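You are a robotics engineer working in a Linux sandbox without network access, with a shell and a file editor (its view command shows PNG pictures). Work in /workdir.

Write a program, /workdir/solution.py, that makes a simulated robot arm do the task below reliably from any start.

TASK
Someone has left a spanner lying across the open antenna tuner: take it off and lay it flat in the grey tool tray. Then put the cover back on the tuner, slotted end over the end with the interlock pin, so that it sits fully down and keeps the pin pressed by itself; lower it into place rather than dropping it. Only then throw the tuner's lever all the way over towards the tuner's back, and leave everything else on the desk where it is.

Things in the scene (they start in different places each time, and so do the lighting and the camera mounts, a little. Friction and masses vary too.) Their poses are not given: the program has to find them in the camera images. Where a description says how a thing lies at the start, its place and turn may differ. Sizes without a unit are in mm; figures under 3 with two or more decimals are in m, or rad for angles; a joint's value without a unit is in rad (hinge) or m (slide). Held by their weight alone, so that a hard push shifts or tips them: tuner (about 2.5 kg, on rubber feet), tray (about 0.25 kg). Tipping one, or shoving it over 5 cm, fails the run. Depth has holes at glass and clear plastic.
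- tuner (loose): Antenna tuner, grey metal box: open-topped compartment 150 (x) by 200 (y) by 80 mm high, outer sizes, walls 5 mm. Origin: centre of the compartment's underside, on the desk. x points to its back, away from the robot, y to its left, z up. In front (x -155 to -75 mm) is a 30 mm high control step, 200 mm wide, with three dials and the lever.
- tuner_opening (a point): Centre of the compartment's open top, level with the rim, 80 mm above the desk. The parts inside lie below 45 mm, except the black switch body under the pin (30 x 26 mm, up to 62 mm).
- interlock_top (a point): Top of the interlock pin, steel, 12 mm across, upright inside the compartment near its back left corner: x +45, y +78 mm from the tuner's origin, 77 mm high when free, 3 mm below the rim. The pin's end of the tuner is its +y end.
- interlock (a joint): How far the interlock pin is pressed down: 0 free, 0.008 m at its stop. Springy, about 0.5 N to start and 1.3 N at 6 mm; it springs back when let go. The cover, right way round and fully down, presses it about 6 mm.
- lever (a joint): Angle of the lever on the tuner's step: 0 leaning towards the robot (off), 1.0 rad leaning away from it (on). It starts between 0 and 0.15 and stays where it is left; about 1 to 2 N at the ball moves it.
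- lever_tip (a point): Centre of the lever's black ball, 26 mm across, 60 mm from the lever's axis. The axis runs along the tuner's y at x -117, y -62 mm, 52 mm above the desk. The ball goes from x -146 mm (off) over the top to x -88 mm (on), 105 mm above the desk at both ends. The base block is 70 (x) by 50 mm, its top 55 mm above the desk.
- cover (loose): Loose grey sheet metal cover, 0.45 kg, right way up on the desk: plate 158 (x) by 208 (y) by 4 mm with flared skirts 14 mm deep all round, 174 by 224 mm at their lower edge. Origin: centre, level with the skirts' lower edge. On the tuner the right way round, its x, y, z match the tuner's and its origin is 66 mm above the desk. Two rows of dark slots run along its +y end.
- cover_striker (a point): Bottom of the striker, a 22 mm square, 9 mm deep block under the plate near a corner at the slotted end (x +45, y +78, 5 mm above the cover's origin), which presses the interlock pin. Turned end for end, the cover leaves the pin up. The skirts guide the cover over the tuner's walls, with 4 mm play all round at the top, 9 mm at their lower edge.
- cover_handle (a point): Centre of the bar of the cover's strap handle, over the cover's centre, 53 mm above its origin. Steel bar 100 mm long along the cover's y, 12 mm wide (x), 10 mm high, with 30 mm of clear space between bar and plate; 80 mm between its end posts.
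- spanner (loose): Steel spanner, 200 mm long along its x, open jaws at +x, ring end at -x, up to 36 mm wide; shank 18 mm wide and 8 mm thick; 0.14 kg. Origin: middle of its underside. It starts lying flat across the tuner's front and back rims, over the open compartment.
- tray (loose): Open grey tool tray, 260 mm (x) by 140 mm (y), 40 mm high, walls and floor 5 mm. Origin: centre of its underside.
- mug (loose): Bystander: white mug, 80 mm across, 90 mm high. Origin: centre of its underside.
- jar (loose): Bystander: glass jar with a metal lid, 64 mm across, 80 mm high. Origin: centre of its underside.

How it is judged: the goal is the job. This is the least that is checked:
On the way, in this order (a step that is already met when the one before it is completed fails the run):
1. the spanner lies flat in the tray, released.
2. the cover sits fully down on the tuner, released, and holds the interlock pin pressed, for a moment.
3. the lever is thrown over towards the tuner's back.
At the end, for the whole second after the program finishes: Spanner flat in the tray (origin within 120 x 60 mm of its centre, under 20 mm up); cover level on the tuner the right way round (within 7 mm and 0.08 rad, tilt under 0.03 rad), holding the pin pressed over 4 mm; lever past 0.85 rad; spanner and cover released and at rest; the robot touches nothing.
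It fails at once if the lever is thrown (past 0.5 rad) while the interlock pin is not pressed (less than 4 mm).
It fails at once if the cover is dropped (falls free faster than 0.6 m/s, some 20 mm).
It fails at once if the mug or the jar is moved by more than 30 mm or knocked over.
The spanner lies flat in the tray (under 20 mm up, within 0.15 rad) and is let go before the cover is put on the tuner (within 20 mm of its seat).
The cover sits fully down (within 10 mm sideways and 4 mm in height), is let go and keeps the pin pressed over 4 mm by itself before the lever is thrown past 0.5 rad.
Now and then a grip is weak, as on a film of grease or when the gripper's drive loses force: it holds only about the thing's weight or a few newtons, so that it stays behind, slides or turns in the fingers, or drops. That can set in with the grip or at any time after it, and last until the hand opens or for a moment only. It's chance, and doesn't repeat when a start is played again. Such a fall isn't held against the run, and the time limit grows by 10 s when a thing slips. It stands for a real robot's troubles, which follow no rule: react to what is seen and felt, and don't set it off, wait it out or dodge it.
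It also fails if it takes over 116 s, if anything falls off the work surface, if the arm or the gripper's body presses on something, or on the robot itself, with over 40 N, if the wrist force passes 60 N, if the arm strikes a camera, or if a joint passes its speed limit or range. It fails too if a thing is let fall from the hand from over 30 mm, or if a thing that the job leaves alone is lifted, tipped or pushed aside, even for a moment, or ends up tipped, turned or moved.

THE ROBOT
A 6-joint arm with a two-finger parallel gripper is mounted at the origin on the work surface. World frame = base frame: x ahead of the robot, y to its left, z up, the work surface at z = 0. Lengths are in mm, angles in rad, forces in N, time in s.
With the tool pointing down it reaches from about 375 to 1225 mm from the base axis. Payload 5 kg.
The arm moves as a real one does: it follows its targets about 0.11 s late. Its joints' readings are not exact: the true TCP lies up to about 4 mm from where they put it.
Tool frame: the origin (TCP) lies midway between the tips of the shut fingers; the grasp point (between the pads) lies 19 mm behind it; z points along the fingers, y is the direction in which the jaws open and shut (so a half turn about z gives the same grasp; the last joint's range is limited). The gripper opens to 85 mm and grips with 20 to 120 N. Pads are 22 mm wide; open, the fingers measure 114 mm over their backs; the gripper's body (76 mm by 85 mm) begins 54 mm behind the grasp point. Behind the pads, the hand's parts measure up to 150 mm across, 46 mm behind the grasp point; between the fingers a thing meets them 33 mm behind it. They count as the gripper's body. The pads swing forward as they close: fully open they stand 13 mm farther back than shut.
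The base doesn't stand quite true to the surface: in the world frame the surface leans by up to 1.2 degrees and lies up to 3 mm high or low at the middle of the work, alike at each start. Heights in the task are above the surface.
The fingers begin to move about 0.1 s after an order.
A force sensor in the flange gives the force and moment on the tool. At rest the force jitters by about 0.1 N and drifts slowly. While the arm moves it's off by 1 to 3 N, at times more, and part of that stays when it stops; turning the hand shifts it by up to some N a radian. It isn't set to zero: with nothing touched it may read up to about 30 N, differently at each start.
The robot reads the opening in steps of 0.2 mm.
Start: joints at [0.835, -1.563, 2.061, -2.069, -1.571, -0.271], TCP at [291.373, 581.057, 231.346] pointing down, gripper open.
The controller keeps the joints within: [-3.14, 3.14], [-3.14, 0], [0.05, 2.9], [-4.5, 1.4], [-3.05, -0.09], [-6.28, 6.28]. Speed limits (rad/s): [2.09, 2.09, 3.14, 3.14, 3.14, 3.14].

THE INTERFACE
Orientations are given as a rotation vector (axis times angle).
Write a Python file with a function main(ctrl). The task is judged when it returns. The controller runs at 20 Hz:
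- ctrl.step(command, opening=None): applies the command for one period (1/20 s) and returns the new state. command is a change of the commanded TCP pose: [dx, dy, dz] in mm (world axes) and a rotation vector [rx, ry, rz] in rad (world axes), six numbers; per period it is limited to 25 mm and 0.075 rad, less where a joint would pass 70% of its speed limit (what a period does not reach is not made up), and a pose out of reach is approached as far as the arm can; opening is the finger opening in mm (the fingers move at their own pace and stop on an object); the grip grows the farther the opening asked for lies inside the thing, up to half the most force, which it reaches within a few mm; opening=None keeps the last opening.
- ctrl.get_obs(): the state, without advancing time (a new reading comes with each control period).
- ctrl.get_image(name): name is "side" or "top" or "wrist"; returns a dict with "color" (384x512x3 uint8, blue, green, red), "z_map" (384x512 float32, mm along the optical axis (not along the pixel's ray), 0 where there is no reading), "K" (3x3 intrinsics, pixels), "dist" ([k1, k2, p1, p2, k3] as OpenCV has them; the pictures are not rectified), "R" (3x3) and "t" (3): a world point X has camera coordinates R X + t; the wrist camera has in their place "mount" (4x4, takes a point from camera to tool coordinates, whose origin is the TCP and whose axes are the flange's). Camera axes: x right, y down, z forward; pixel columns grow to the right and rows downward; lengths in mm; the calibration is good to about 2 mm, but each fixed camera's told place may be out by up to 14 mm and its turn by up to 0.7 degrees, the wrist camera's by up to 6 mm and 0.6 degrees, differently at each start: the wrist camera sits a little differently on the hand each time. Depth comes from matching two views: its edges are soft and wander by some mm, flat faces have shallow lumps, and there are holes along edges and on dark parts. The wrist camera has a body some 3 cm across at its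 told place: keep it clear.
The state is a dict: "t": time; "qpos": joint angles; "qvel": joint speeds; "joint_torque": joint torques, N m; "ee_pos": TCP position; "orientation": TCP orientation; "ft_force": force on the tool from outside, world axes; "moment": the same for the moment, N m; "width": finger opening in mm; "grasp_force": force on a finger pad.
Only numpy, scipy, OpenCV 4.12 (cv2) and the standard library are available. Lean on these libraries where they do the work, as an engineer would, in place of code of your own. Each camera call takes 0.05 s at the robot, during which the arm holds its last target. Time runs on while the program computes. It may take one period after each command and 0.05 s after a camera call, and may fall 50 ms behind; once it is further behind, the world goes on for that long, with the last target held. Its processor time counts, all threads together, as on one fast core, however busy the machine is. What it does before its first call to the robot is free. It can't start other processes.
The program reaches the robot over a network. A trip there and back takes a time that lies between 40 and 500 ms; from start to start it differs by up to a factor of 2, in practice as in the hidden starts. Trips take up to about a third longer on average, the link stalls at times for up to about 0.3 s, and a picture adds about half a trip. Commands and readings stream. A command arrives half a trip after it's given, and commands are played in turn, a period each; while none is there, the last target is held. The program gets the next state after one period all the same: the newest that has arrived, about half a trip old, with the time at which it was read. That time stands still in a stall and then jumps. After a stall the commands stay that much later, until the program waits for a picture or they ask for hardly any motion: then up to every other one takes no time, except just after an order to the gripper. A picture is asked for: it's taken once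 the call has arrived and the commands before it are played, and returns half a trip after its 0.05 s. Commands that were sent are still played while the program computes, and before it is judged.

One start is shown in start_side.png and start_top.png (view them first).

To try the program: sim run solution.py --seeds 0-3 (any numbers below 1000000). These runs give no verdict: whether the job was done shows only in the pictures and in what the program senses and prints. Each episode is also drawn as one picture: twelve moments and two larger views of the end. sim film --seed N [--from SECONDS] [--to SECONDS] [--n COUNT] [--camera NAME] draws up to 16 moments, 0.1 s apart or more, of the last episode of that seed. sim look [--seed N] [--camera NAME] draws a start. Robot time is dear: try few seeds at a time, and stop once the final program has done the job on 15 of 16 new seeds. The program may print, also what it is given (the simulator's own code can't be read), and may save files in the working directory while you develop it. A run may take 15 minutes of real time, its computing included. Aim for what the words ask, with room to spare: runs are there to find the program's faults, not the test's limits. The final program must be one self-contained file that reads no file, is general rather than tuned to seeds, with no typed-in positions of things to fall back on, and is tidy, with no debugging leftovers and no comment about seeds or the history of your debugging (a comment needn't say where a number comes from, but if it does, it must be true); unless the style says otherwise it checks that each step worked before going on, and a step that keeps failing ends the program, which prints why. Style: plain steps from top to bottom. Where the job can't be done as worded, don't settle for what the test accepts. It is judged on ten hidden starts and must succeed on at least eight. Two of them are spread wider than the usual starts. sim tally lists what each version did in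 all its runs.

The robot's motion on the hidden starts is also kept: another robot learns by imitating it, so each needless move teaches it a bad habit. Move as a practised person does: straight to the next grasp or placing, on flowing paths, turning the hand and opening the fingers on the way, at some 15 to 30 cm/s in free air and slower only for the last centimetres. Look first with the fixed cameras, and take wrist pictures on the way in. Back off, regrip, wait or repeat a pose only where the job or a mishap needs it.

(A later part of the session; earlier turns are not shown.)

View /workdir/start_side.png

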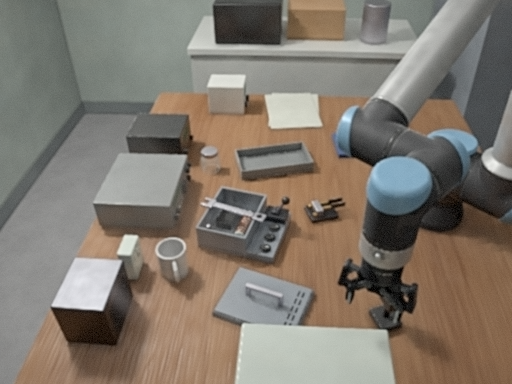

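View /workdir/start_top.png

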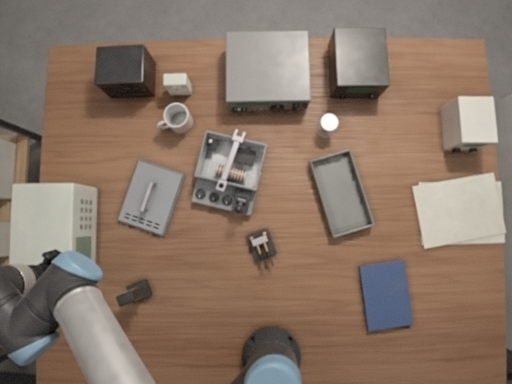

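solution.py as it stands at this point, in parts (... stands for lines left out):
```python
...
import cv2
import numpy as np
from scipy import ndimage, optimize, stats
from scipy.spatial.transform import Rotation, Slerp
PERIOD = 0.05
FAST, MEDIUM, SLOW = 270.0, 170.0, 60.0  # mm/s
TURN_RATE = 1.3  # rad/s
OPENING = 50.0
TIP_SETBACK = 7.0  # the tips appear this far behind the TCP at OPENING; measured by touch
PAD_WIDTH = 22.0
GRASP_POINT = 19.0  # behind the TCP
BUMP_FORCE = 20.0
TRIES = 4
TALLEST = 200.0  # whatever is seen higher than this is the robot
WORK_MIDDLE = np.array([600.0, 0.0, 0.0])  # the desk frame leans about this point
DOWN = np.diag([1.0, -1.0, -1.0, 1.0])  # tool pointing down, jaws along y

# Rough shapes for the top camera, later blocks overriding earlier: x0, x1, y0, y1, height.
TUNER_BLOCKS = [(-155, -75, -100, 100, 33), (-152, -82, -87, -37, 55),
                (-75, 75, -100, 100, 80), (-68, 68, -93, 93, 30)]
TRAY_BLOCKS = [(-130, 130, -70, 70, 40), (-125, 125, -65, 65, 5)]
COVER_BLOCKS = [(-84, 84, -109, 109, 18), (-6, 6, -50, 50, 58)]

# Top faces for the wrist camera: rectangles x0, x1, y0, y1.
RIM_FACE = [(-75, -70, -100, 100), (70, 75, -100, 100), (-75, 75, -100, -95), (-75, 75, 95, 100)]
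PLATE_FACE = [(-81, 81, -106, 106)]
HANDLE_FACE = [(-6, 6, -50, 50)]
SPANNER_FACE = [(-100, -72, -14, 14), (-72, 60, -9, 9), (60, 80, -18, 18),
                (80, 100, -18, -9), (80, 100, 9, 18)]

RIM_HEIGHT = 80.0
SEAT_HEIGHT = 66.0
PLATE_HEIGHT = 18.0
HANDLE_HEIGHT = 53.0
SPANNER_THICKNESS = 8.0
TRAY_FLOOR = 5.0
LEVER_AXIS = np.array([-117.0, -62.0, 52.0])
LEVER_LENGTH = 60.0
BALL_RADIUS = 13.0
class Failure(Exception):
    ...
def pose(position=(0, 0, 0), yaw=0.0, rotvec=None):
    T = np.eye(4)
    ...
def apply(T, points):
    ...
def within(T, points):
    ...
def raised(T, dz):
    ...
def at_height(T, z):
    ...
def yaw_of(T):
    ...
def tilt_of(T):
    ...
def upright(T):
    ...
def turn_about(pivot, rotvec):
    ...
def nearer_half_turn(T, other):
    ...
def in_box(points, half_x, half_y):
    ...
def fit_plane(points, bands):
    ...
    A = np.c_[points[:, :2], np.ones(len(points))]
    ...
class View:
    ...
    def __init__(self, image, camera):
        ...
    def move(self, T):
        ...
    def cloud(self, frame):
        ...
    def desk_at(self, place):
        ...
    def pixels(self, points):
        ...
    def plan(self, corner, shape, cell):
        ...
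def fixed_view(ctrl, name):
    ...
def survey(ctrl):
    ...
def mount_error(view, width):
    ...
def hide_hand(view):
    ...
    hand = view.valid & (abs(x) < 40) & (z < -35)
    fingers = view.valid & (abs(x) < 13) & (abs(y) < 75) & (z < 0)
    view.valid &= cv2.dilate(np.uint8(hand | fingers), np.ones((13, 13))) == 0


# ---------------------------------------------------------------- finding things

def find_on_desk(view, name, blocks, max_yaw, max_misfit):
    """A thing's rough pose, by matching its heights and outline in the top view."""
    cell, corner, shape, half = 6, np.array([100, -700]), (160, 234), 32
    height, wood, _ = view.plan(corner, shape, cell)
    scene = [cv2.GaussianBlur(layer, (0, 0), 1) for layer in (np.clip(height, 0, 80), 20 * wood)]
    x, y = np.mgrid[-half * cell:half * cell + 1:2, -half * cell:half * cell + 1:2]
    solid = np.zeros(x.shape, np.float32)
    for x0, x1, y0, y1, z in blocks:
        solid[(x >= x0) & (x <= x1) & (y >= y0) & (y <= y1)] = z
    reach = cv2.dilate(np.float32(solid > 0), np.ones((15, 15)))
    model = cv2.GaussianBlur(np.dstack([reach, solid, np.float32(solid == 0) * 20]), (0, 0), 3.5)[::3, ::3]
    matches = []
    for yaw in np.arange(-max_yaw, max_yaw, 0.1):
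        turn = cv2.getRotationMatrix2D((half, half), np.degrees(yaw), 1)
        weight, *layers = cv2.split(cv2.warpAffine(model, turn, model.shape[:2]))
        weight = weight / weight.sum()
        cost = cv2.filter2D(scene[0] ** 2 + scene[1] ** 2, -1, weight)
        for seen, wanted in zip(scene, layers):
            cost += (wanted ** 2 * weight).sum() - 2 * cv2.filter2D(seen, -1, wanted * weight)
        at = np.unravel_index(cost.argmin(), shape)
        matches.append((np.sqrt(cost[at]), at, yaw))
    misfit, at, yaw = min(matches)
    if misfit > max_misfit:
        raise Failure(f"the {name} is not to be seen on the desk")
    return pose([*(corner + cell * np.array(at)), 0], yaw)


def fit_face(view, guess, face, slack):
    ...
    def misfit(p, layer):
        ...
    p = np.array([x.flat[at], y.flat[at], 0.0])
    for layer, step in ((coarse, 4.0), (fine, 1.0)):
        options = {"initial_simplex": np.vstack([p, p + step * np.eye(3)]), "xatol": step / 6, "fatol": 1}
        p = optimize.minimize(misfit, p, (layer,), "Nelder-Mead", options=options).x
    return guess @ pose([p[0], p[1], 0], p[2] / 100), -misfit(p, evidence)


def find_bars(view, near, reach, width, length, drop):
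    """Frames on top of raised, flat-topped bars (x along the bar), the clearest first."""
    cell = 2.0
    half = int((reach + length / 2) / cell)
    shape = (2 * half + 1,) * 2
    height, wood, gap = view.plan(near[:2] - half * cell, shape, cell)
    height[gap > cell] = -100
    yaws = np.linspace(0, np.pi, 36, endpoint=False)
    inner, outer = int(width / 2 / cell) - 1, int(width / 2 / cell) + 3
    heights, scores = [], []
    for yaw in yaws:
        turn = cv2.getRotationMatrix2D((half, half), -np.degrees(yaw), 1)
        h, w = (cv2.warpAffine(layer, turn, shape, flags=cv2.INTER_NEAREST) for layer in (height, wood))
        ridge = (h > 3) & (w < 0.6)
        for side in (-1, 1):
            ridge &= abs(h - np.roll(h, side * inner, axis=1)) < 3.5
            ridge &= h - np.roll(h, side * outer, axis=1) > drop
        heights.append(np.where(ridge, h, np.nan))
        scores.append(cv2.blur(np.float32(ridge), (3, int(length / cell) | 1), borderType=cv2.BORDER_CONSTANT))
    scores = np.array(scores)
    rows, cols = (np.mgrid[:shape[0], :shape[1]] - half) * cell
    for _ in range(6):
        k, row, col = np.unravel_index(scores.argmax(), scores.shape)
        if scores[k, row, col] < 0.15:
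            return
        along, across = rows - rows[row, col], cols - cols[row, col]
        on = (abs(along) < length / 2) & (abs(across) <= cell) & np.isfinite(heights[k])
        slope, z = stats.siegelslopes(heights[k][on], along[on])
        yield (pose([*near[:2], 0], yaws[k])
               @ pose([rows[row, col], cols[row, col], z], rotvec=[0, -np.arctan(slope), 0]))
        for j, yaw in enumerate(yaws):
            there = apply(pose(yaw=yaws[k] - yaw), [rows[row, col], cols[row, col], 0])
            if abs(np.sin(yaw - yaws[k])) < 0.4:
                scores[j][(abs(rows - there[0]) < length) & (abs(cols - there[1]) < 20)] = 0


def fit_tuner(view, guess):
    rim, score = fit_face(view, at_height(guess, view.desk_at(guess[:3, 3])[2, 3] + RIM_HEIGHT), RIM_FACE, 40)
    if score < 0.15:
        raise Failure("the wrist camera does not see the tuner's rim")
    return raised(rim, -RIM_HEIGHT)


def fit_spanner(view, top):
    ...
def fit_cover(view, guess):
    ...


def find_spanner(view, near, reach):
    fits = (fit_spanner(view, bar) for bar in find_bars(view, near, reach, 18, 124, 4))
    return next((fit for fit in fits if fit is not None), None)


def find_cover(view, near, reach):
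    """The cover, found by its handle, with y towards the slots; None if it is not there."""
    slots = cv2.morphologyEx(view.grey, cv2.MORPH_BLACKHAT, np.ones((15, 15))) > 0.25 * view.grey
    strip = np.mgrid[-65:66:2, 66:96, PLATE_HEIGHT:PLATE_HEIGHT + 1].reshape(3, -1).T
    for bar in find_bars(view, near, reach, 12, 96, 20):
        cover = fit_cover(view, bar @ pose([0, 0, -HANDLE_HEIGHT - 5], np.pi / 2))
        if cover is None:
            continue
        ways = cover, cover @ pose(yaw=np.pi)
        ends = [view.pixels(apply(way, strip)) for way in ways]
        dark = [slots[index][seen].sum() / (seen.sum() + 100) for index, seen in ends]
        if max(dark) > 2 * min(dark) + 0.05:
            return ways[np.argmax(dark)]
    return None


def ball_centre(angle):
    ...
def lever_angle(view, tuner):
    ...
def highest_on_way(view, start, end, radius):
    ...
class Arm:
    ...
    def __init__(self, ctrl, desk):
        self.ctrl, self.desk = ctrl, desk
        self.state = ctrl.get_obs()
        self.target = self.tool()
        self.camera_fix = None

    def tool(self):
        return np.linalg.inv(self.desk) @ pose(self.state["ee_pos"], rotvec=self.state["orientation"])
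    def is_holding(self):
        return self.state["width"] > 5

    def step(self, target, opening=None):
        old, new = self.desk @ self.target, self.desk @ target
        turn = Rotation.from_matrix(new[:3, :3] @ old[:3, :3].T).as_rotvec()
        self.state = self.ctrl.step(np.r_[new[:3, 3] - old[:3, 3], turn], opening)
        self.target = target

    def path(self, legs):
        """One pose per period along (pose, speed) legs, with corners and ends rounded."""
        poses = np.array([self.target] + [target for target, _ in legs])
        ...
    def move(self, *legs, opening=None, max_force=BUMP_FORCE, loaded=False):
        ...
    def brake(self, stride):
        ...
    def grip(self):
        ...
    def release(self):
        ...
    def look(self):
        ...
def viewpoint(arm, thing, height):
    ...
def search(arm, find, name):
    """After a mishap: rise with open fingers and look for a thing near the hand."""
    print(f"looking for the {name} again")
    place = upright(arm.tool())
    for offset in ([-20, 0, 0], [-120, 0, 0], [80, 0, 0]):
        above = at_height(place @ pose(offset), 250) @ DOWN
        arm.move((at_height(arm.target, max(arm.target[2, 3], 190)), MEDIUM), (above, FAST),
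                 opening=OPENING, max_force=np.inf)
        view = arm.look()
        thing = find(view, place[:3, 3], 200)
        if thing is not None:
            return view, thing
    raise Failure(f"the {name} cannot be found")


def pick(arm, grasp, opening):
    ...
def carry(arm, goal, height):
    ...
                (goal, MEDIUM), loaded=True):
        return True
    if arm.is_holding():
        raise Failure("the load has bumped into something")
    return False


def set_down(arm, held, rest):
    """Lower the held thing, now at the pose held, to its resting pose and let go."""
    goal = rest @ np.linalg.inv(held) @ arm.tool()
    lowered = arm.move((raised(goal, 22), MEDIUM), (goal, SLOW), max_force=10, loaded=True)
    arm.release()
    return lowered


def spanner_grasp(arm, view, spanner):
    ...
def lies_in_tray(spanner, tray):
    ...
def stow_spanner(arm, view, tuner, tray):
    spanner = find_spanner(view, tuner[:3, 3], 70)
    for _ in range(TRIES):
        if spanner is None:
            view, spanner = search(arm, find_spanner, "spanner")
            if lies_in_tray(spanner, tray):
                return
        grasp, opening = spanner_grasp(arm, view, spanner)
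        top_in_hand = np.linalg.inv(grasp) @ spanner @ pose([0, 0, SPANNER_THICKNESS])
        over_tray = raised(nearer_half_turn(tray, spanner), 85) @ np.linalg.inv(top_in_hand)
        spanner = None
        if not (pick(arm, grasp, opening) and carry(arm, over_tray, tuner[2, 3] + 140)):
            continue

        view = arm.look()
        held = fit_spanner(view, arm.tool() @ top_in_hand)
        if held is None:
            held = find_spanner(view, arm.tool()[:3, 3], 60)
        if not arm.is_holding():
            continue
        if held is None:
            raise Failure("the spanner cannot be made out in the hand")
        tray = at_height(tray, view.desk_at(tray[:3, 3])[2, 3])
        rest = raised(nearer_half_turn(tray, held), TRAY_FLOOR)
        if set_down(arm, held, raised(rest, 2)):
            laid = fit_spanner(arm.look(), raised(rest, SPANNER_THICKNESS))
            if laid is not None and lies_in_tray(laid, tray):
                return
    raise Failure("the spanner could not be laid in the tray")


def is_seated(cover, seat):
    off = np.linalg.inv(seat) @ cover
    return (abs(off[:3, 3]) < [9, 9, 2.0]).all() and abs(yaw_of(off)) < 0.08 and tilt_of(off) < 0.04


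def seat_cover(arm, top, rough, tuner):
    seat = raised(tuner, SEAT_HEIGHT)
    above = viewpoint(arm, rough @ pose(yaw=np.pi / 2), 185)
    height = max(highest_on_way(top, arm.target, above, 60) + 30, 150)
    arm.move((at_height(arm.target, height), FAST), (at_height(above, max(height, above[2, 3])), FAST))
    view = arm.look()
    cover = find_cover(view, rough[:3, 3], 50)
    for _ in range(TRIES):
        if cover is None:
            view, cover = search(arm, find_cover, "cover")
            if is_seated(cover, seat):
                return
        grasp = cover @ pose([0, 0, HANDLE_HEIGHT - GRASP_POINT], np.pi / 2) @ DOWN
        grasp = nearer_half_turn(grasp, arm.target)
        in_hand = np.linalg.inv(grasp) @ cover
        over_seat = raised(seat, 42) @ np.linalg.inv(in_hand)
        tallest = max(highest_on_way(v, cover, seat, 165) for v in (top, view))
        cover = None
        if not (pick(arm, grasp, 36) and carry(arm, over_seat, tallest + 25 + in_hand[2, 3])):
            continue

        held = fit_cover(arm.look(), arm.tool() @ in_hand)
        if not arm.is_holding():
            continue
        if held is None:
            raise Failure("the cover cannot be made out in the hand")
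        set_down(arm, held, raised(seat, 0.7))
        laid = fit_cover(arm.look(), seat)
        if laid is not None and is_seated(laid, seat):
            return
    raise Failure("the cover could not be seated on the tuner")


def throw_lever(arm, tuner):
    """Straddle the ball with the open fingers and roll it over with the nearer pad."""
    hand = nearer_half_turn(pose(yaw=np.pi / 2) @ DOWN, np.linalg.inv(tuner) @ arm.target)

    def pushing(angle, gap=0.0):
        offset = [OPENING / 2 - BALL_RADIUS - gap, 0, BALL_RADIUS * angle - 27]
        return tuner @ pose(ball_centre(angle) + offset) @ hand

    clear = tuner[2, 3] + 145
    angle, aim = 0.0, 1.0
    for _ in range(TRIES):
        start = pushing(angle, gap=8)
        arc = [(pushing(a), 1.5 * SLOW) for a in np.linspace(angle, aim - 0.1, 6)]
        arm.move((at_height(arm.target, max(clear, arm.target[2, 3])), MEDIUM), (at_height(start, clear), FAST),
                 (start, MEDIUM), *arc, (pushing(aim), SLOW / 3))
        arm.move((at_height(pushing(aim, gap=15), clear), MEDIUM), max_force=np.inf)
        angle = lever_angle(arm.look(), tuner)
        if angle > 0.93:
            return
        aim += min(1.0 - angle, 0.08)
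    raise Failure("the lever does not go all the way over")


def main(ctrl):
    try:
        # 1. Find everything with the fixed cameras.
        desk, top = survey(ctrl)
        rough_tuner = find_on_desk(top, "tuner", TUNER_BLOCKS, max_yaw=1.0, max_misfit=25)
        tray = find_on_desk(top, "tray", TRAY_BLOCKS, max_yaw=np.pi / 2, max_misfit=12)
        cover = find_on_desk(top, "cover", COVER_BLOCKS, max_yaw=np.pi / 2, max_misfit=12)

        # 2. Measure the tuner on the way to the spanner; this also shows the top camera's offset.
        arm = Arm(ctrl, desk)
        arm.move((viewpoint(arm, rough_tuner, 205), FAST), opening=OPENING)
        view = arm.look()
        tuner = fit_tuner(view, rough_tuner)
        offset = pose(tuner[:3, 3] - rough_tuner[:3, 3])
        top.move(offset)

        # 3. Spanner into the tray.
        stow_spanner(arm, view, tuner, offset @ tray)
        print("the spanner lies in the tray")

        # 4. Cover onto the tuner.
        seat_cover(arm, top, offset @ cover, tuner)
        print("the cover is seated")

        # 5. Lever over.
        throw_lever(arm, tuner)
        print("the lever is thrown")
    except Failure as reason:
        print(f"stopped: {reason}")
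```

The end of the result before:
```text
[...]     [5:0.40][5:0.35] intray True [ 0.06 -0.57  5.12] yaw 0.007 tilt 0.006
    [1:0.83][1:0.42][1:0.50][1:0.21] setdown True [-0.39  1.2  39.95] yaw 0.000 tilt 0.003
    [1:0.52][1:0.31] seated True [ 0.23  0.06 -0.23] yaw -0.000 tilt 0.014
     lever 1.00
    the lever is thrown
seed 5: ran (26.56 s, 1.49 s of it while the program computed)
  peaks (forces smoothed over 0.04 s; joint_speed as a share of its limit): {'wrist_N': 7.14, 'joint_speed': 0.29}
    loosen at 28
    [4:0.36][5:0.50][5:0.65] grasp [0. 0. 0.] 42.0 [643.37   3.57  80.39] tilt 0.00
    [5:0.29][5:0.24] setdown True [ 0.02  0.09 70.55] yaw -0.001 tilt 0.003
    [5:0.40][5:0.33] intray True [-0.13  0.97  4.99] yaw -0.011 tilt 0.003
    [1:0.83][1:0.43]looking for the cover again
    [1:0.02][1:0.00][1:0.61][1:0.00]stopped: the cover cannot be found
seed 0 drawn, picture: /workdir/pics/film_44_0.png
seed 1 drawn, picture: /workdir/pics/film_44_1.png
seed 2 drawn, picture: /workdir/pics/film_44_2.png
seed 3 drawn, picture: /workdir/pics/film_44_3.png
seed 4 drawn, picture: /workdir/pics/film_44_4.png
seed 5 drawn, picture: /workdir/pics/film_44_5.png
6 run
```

```bash
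cd /workdir; cat > ims.py <<'E'
import pickle,sys,numpy as np,cv2
log,ims=pickle.load(open(f'data/{sys.argv[1]}.pkl','rb'))
L=[i[1]['color'] for i in ims[int(sys.argv[2]):]][:9]
while len(L)%3:L.append(0*L[0])
cv2.imwrite('pics/h.png',np.vstack([np.hstack(L[k:k+3]) for k in range(0,len(L),3)]))
E
python3 ims.py i2_5 5
```

View /workdir/pics/h.png

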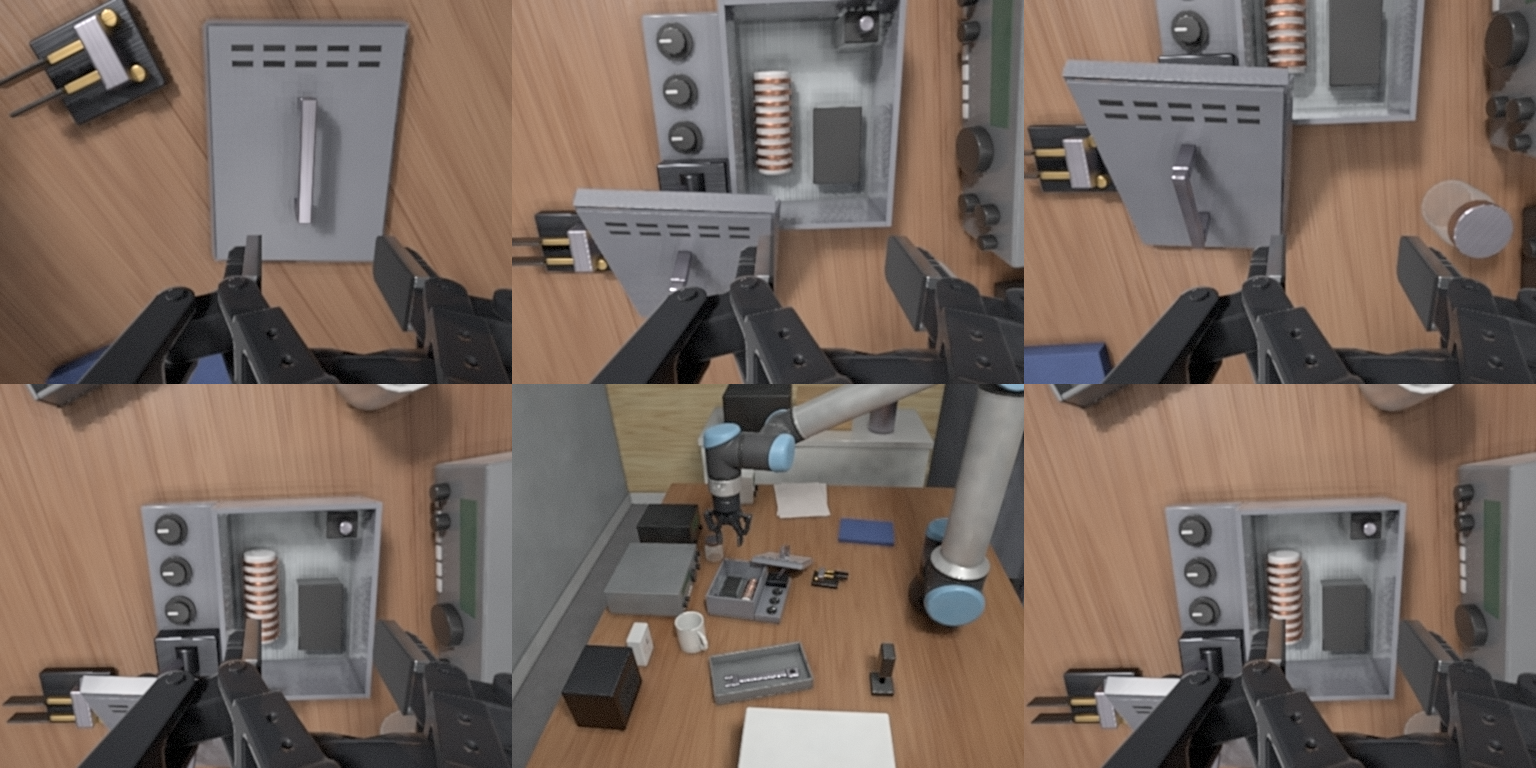

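```bash
cd /workdir; python3 - <<'E'
s=open('solution.py').read()
def rep(a,b):
    global s
    assert s.count(a)==1,a
    s=s.replace(a,b)
def between(a,b,new):
    global s
    i=s.index(a);j=s.index(b,i);s=s[:i]+new+s[j:]
rep('''def find_bars(view, near, reach, width, length, drop):
    """Frames on top of raised, flat-topped bars (x along the bar), the clearest first."""
    cell = 2.0
''','''def find_shanks(view, near, reach):
    """Frames on top of raised, flat bars like the spanner's shank, the clearest first."""
    cell, width, length, drop = 2.0, 18, 124, 4
''')
rep("find_bars(view, near, reach, 18, 124, 4)","find_shanks(view, near, reach)")
rep('''def fit_tuner(''','''def find_plates(view, near, reach):
    """Frames on flat patches above the desk (z up, x along an edge), the largest first."""
    points = view.points[::3, ::3]
    left = (view.valid & (view.wood < 0.6))[::3, ::3] & (points[..., 2] > 5)
    left &= np.linalg.norm(points[..., :2] - near[:2], axis=2) < reach + 100
    random = np.random.default_rng(0)
    for _ in range(6):
        if left.sum() < 300:
            return
        sample = random.choice(points[left], 1500)
        a, b, c = sample.reshape(3, -1, 3)
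        normals = np.cross(b - a, c - a) + 1e-9
        normals /= np.linalg.norm(normals, axis=1, keepdims=True) * np.sign(normals[:, 2:])
        best = (abs(sample @ normals.T - (a * normals).sum(axis=1)) < 2).sum(axis=0).argmax()
        on_plane = left & (abs((points - a[best]) @ normals[best]) < 3)
        labels, _ = ndimage.label(on_plane)
        patch = labels == np.bincount(labels[on_plane]).argmax()
        left &= ~on_plane
        frame = pose(a[best], rotvec=Rotation.align_vectors(normals[best], [0, 0, 1])[0].as_rotvec())
        centre, _, degrees = cv2.minAreaRect(np.float32(within(frame, points[patch])[:, :2]))
        yield frame @ pose([*centre, 0], np.radians(degrees))


def fit_tuner(''')
rep('''    for bar in find_bars(view, near, reach, 12, 96, 20):
        cover = fit_cover(view, bar @ pose([0, 0, -HANDLE_HEIGHT - 5], np.pi / 2))
''','''    for plate in find_plates(view, near, reach):
        handle = in_box(view.cloud(plate), 60, 60)
        handle = handle[abs(handle[:, 2] + PLATE_HEIGHT - HANDLE_HEIGHT) < 9]
        if len(handle) < 50:
            continue
        yaw = np.pi / 2 if handle[:, 0].std() > handle[:, 1].std() else 0.0
        cover = fit_cover(view, plate @ pose([0, 0, -PLATE_HEIGHT], yaw))
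''')
rep("    if score < 0.15:\n        raise","    if score < 0.1:\n        raise")
rep('''        self.camera_fix = None

''','''        self.camera_fix = None
        self.last_held_at = self.target

''')
rep('''        return self.state["width"] > 5
''','''        """With the fingers ordered shut: is there something between them?"""
        return self.state["width"] > 5
''')
rep('''        self.target = target

''','''        self.target = target
        if self.is_holding():
            self.last_held_at = self.tool()

''')
rep("near the hand.","where it left them.")
rep("    place = upright(arm.tool())","    place = upright(arm.last_held_at)")
rep("([-20, 0, 0], [-120, 0, 0], [80, 0, 0])","([-40, 0, 0], [-150, 0, 0], [70, 0, 0])")
rep('''def set_down(''','''def look_in_hand(arm, fit, name):
    """A wrist view and the held thing's pose in it, which is None if the thing is gone."""
    for _ in range(2):
        view = arm.look()
        if not arm.is_holding():
            return view, None
        held = fit(view)
        if held is not None:
            return view, held
    raise Failure(f"the {name} cannot be made out in the hand")


def set_down(''')
between('''        view = arm.look()
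        held = fit_spanner''','''        tray = at_height''','''        view, held = look_in_hand(arm, lambda v: refind_spanner(v, arm.tool() @ top_in_hand), "spanner")
        if held is None:
            continue
''')
rep('''def find_cover(''','''def refind_spanner(view, top):
    """The spanner with its top face where it is expected, or else close by."""
    spanner = fit_spanner(view, top)
    return find_spanner(view, top[:3, 3], 60) if spanner is None else spanner


def find_cover(''')
between('''def seat_cover''','''def throw_lever''','''def seat_cover(arm, top, rough, tuner):
    """Put the cover on. Returns True if that took more than one go."""
    seat = raised(tuner, SEAT_HEIGHT)
    above = viewpoint(arm, rough @ pose(yaw=np.pi / 2), 185)
    height = max(highest_on_way(top, arm.target, above, 60) + 30, 150)
    arm.move((at_height(arm.target, height), FAST), (at_height(above, max(height, above[2, 3])), FAST))
    view = arm.look()
    cover = find_cover(view, rough[:3, 3], 50)
    for attempt in range(TRIES):
        if cover is None:
            view, cover = search(arm, find_cover, "cover")
            if is_seated(cover, seat):
                return True
        grasp = cover @ pose([0, 0, HANDLE_HEIGHT - GRASP_POINT], np.pi / 2) @ DOWN
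        grasp = nearer_half_turn(grasp, arm.target)
        in_hand = np.linalg.inv(grasp) @ cover
        over_seat = raised(seat, 42) @ np.linalg.inv(in_hand)
        tallest = max(highest_on_way(v, cover, seat, COVER_RADIUS + 23) for v in (top, view))
        hang = in_hand[2, 3] + COVER_RADIUS * np.sin(tilt_of(cover))
        cover = None
        if not (pick(arm, grasp, 36) and carry(arm, over_seat, tallest + 25 + hang)):
            continue

        _, held = look_in_hand(arm, lambda v: fit_cover(v, arm.tool() @ in_hand), "cover")
        if held is None:
            continue
        set_down(arm, held, raised(seat, 0.7))
        laid = fit_cover(arm.look(), seat)
        if laid is not None and is_seated(laid, seat):
            return attempt > 0
    raise Failure("the cover could not be seated on the tuner")


''')
rep("PLATE_HEIGHT = 18.0","COVER_RADIUS = 142.0\nPLATE_HEIGHT = 18.0")
rep("def throw_lever(arm, tuner):","def throw_lever(arm, tuner, maybe_knocked):")
rep('''    angle, aim = 0.0, 1.0
''','''    angle, aim = 0.0, 1.0
    if maybe_knocked:
        arm.move(*way_over(pushing(0.5)))
        angle = lever_angle(arm.look(), tuner)
''')
rep('''    clear = tuner[2, 3] + 145
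''','''    def way_over(place):
        return (at_height(arm.target, max(clear, arm.target[2, 3])), MEDIUM), (at_height(place, clear), FAST)

''')
rep('''np.linalg.inv(tuner) @ arm.target)
''','''np.linalg.inv(tuner) @ arm.target)
    clear = tuner[2, 3] + 145
''')
rep('''        arm.move((at_height(arm.target, max(clear, arm.target[2, 3])), MEDIUM), (at_height(start, clear), FAST),
                 (start, MEDIUM), *arc,''','''        arm.move(*way_over(start), (start, MEDIUM), *arc,''')
rep("        seat_cover(arm, top","        mishap = seat_cover(arm, top")
rep("        throw_lever(arm, tuner)","        throw_lever(arm, tuner, maybe_knocked=mishap)")
rep("angle, aim = 0.0, 1.0","angle, aim = 0.0, 1.01")
open('solution.py','w').write(s)
E
cat > t3.py <<'E'
import solution as S
from solution import *
import pickle,time,glob
np.set_printoptions(precision=1,suppress=True);cv2.setNumThreads(1)
class C:
    def __init__(s,ims): s.ims=ims;s.k=-1
    def get_image(s,n): s.k+=1;return s.ims[s.k][1]
    def get_obs(s): return s.ims[s.k][2]
    def step(s,*a): return s.get_obs()
for f in ['run%d'%i for i in range(12)]+['i2_%d'%i for i in (0,1,2,3,5)]:
    log,ims=pickle.load(open(f'data/{f}.pkl','rb'));c=C(ims);desk,top=survey(c);arm=Arm(c,desk)
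    V=[(arm.look(),arm.tool()) for _ in ims[2:-2]]
    print(f,end=' ')
    if f[0]=='r':
      for b,y in((TUNER_BLOCKS,1),(TRAY_BLOCKS,1.57),(COVER_BLOCKS,1.57)):
        S.min=lambda m,*a:(print('%.1f'%min(m)[0],end=' ') if not a else 0,min(m,*a))[1]
        T=find_on_desk(top,'',b,y,99);ok=top.valid.copy();top.valid&=np.linalg.norm(top.points[...,:2]-T[:2,3],axis=2)>175
        find_on_desk(top,'',b,y,99);top.valid=ok;del S.min;print('|',end=' ')
    for v,T in (V[3:4] if f[0]=='r' else V[4:7]):
        t=time.time();r=find_cover(v,T[:3,3],50 if f[0]=='r' else 200);print(None if r is None else (r[:3,3],'%.2f %.2f'%(yaw_of(r),tilt_of(r))),'%.2fs'%(time.time()-t),end=' ')
    print()
E
OMP_NUM_THREADS=1 python3 t3.py
```

```text
run0 16.9 19.4 | 5.4 7.1 | 4.0 7.2 | (array([ 507.7, -291.7,    1.3]), '-2.13 0.00') 0.19s 
run1 17.8 19.8 | 5.4 7.3 | 3.8 7.7 | (array([426.5, 411.2,   0.1]), '-1.62 0.00') 0.14s 
run2 17.2 19.5 | 5.5 7.2 | 3.8 8.7 | (array([ 394.3, -365.3,    4.6]), '-1.61 0.00') 0.18s 
run3 16.6 19.4 | 5.2 7.3 | 3.9 7.8 | (array([ 436.5, -343.8,   -1.1]), '-0.61 0.00') 0.19s 
run4 18.1 18.9 | 5.2 7.0 | 3.5 8.4 | (array([422.3, 410.7,  -0. ]), '0.25 0.01') 0.17s 
run5 17.1 19.4 | 5.0 7.0 | 3.6 7.8 | (array([ 464.8, -234.6,    1.1]), '-0.58 0.01') 0.16s 
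run6 17.2 19.7 | 5.9 7.3 | 3.7 8.0 | (array([ 435.9, -332.7,   -0.4]), '-0.50 0.01') 0.17s 
run7 17.2 19.1 | 6.2 7.6 | 3.9 7.4 | (array([452. , 399.3,   2.9]), '-2.01 0.00') 0.16s 
run8 15.8 19.9 | 6.1 7.3 | 3.6 6.8 | (array([540.2, 281. ,   3.8]), '-3.08 0.01') 0.13s 
run9 17.3 20.1 | 6.6 7.2 | 3.7 6.9 | (array([ 483.7, -314.8,    3.7]), '-2.79 0.01') 0.15s 
run10 16.5 20.0 | 5.5 7.4 | 3.5 7.6 | (array([479.8, 329.1,  -0.4]), '1.58 0.00') 0.15s 
run11 16.2 19.5 | 5.6 7.1 | 3.4 8.4 | (array([480. , 418.8,   0.5]), '0.11 0.01') 0.14s 
i2_0 (array([ 525.7, -219.8,    1.5]), '-1.52 0.01') 0.12s (array([600.3, -10. , 106.9]), '-0.06 0.00') 0.17s (array([600.6, -13.3,  66.7]), '-0.07 0.01') 0.16s 
i2_1 (array([426.8, 416. ,   2. ]), '-1.62 0.00') 0.16s (array([625.2,  93.2, 108. ]), '0.27 0.01') 0.18s (array([625.4,  95.1,  68.2]), '0.27 0.01') 0.15s 
i2_2 None 0.96s (array([583.5,  47.5,  74. ]), '-0.30 0.08') 0.15s (array([593.7,  74.8, 108.1]), '-0.26 0.00') 0.16s 
i2_3 (array([ 458.7, -306. ,   -1.3]), '-0.51 0.01') 0.14s (array([563.2, -30.6, 105.1]), '0.05 0.00') 0.17s (array([561.7, -31. ,  65.5]), '0.03 0.01') 0.17s 
i2_5 None 1.04s (array([ 507.6, -102.6,   58.6]), '-0.19 0.52') 0.16s None 1.14s
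```

```bash
cd /workdir; cat > t4.py <<'E'
from solution import *
import pickle
np.set_printoptions(precision=0,suppress=True,linewidth=250)
class C:
    def __init__(s,ims): s.ims=ims;s.k=-1
    def get_image(s,n): s.k+=1;return s.ims[s.k][1]
M=[[],[],[]]
for i in range(12):
    log,ims=pickle.load(open(f'data/run{i}.pkl','rb'));desk,top=survey(C(ims))
    for k,(b,y) in enumerate(((TUNER_BLOCKS,1),(TRAY_BLOCKS,1.57),(COVER_BLOCKS,1.57))):
        T=find_on_desk(top,'',b,y,99);top.move(np.linalg.inv(T));M[k].append(top.plan(np.array([-180,-180]),(61,61),6)[0]);top.move(T)
for m in M:
    m=np.median(m,0);print('x',m[:,38].round().astype(int));print('y',m[30].round().astype(int))
print(np.arange(61)*6-180)
im=np.vstack([np.hstack([np.median(m,0)]+m[:7]) for m in M])
cv2.imwrite('pics/h.png',cv2.resize(cv2.applyColorMap(np.clip(im*2.5+20,0,255).astype(np.uint8),cv2.COLORMAP_TURBO),None,fx=3,fy=3,interpolation=0))
E
python3 t4.py
```

View /workdir/pics/h.png

```text
x [ 2  4  5 12 27 30 33 34 35 36 36 34 34 33 34 35 43 53 47 22 18 17 22 25 19 24 21 18 10  9  8  8  9  9  9 10  9  8  9  9 12 60 56 42 28 11  6  2  4  2  3  2  2  3  4  3  2  3  3  2  3]
y [ 1  1  2  1  3  3  3  1  2  3  3  8 17 41 52 28  8  8  8 11 16 18 21 24 26 30 50 61 40 29 29 27 23 15 10 10 10  9  8  8  8  9  8  7  9 12 36 45 30  9  2  2  1  2  0  1  2  1  0  2  2]
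x [ 3  4  3  3  3  3  4 11 22 18 14  9  8  7  8  9  8  5  7  6  6  6  6  6  7  8  8  8  7  8  6  8  7  7  7  9  7  7  7  7  6  8  8  7  9  7  5  7  7 10 24 21 14  7  2  1  0  3  2  2  2]
y [ 3  3  2  2  3  3  2  1  1  1 -1  2  3  2  3  3  3 10 26 24 16  8  6  7  7  7  7  7  6  7  8  7  9  9  8  8  8  7  6 10 16 25 27 15  4  2  2  3  3  2  4  2  3  2  3  4  3  3  4  3  2]
x [ 4  5  4  5  3  1  2  1  1  2  2  1  3  3  3  4 10 17 20 20 20 21 21 22 21 20 21 22 26 39 41 44 33 22 21 21 19 20 19 19 21 21 20 16 11  7  2  1  3  2  1  2  2  1  1  1  2  2  4  3  4]
y [ 2  2  2  2  1  1  2  2  1  3  2  5 12 17 19 21 20 20 20 21 22 26 41 50 51 52 51 51 52 50 53 53 52 54 52 51 51 51 41 32 24 22 21 19 20 19 20 18 12  5  3  1  1  2  3  3  4  6  5  5  5]
[-180 -174 -168 -162 -156 -150 -144 -138 -132 -126 -120 -114 -108 -102  -96  -90  -84  -78  -72  -66  -60  -54  -48  -42  -36  -30  -24  -18  -12   -6    0    6   12   18   24   30   36   42   48   54   60   66   72   78   84   90   96  102  108
  114  120  126  132  138  144  150  156  162  168  174  180]
```

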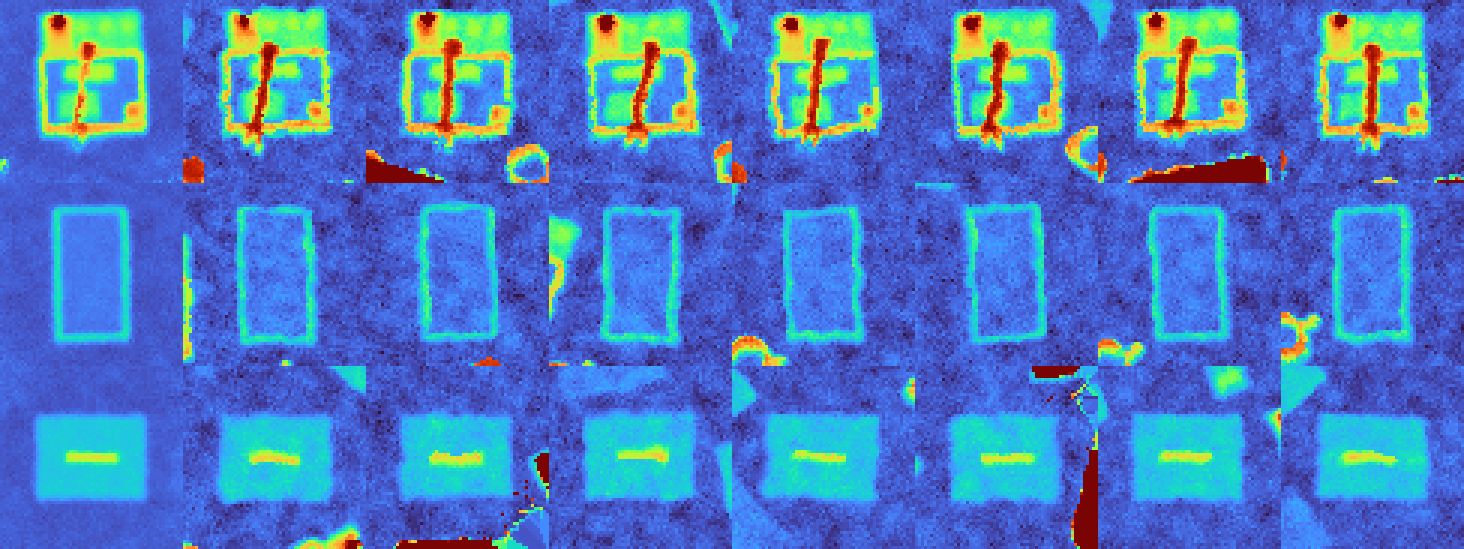

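```bash
cd /workdir; python3 - <<'E'
s=open('solution.py').read()
def rep(a,b):
    global s
    assert s.count(a)==1,a
    s=s.replace(a,b)
def between(a,b,new):
    global s
    i=s.index(a);j=s.index(b,i);s=s[:i]+new+s[j:]
between("# Rough shapes","# Top faces",'''# Shapes as the top camera sees them (thin walls come out wider and lower than they are).
# Blocks are x0, x1, y0, y1, height, weight in the match; later ones override earlier ones.
TUNER_BLOCKS = [(-155, -75, -100, 100, 36, 1), (-152, -82, -87, -37, 55, 1),
                (-80, 80, -105, 105, 52, 2), (-65, 65, -90, 90, 25, 0.1)]
TRAY_BLOCKS = [(-134, 134, -74, 74, 26, 4), (-120, 120, -60, 60, 7, 1)]
COVER_BLOCKS = [(-84, 84, -109, 109, 20, 1), (-8, 8, -52, 52, 52, 8)]

''')
between("    scene = [cv2.GaussianBlur","    matches = []",'''    height = np.clip(height, 0, max(block[4] for block in blocks))
    scene = [cv2.GaussianBlur(layer, (0, 0), 1) for layer in (height, 20 * wood)]
    x, y = np.mgrid[-half * cell:half * cell + 1:2, -half * cell:half * cell + 1:2]
    model = np.zeros((*x.shape, 3), np.float32)  # weight, height, wood
    for x0, x1, y0, y1, z, weight in blocks:
        model[(x >= x0) & (x <= x1) & (y >= y0) & (y <= y1)] = weight, z, 0
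    outside = model[..., 0] == 0
    model[outside, 2] = 20
    model[outside & ndimage.binary_dilation(~outside, iterations=7), 0] = 1
    model = cv2.GaussianBlur(model, (0, 0), 3.5)[::3, ::3]
''')
rep("max_yaw, max_misfit):","max_yaw):");rep("misfit > max_misfit","misfit > 14")
s=s.replace(", max_misfit=25","").replace(", max_misfit=12","")
open('solution.py','w').write(s)
E
OMP_NUM_THREADS=1 python3 t3.py | head -12 | cut -c1-50
```

```text
run0 
Traceback (most recent call last):
  File "/workdir/t3.py", line 17, in <module>
    T=find_on_desk(top,'',b,y,99);ok=top.valid.copy();top.valid&=np.linalg.norm(top.points[...,:2]-T[:2,3],axis=2)>175
TypeError: find_on_desk() takes 4 positional arguments but 5 were given
```

```bash
cd /workdir; cat > t5.py <<'E'
import pickle,sys
src=open('solution.py').read().replace("misfit > 14","print('%.1f'%misfit,end=' ')");exec(src)
np.set_printoptions(precision=0,suppress=True)
class C:
    def __init__(s,ims): s.ims=ims;s.k=-1
    def get_image(s,n): s.k+=1;return s.ims[s.k][1]
    def get_obs(s): return s.ims[s.k][2]
    def step(s,*a): return s.get_obs()
for i in range(int(sys.argv[1]),int(sys.argv[2])):
    log,ims=pickle.load(open(f'data/run{i}.pkl','rb'));c=C(ims);desk,top=survey(c);arm=Arm(c,desk);R=[]
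    for b,y in((TUNER_BLOCKS,1),(TRAY_BLOCKS,1.57),(COVER_BLOCKS,1.57)):
        T=find_on_desk(top,'',b,y);R.append(T);ok=top.valid.copy();top.valid&=np.linalg.norm(top.points[...,:2]-T[:2,3],axis=2)>200
        find_on_desk(top,'',b,y);top.valid=ok;print('|',end=' ')
    V=[arm.look() for _ in range(4)]
    T=fit_tuner(V[0],R[0]);off=pose(T[:3,3]-R[0][:3,3]);tr=off@R[1]
    f,sc=fit_face(V[1],at_height(tr,V[1].desk_at(tr[:3,3])[2,3]+39),[(-130,-125,-70,70),(125,130,-70,70),(-130,130,-70,-65),(-130,130,65,70)],25)
    cv=find_cover(V[3],(off@R[2])[:3,3],50)
    print(off[:2,3],'%.2f'%(yaw_of(T)-yaw_of(R[0])),'tray',within(tr,f[:3,3])[:2],'%.2f %.2f'%(yaw_of(f)-yaw_of(tr),sc),'cover',(cv-off@R[2])[:2,3])
E
OMP_NUM_THREADS=1 python3 t5.py 0 12
```

```text
10.1 20.0 | 4.6 7.7 | 3.3 10.1 | [-16.  -2.] 0.03 tray [ 2. -1.] 0.03 0.32 cover [9. 2.]
10.5 18.2 | 4.4 7.8 | 3.9 10.2 | [  9. -21.] -0.03 tray [11.  3.] 0.04 0.23 cover [5. 4.]
10.4 19.6 | 4.9 7.7 | 3.7 10.5 | [-15.  -9.] -0.05 tray [14.  3.] -0.03 0.24 cover [4. 8.]
10.5 18.2 | 4.1 7.9 | 3.6 11.2 | [1. 9.] 0.04 tray [-2. -4.] 0.03 0.27 cover [-1. -1.]
11.1 19.7 | 5.1 7.9 | 3.1 10.1 | [ 4. -6.] 0.05 tray [3. 1.] 0.07 0.25 cover [6. 0.]
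9.8 19.2 | 3.8 7.9 | 2.8 10.6 | [-3. -3.] -0.04 tray [-1. -2.] 0.04 0.29 cover [ 8. -0.]
10.4 19.5 | 5.1 8.4 | 3.8 11.0 | [-2.  4.] 0.02 tray [14. -9.] 0.00 0.23 cover [ 1. -3.]
10.8 18.7 | 4.5 8.3 | 3.0 9.8 | [-5. -4.] -0.07 tray [5. 5.] 0.02 0.29 cover [8. 5.]
9.6 19.9 | 4.3 7.9 | 3.6 9.6 | [-1.  7.] 0.08 tray [4. 2.] 0.02 0.25 cover [-2.  2.]
11.1 20.1 | 5.2 7.7 | 3.3 10.5 | [-19.  -5.] 0.06 tray [ 2. -9.] -0.00 0.29 cover [ 6. -6.]
10.0 19.8 | 5.0 8.0 | 3.2 9.6 | [-5.  0.] -0.02 tray [12. -4.] 0.02 0.25 cover [ 7. -3.]
8.9 19.4 | 5.0 7.9 | 3.3 10.5 | [14. -2.] 0.01 tray [8. 3.] 0.00 0.30 cover [ 6. -2.]
```

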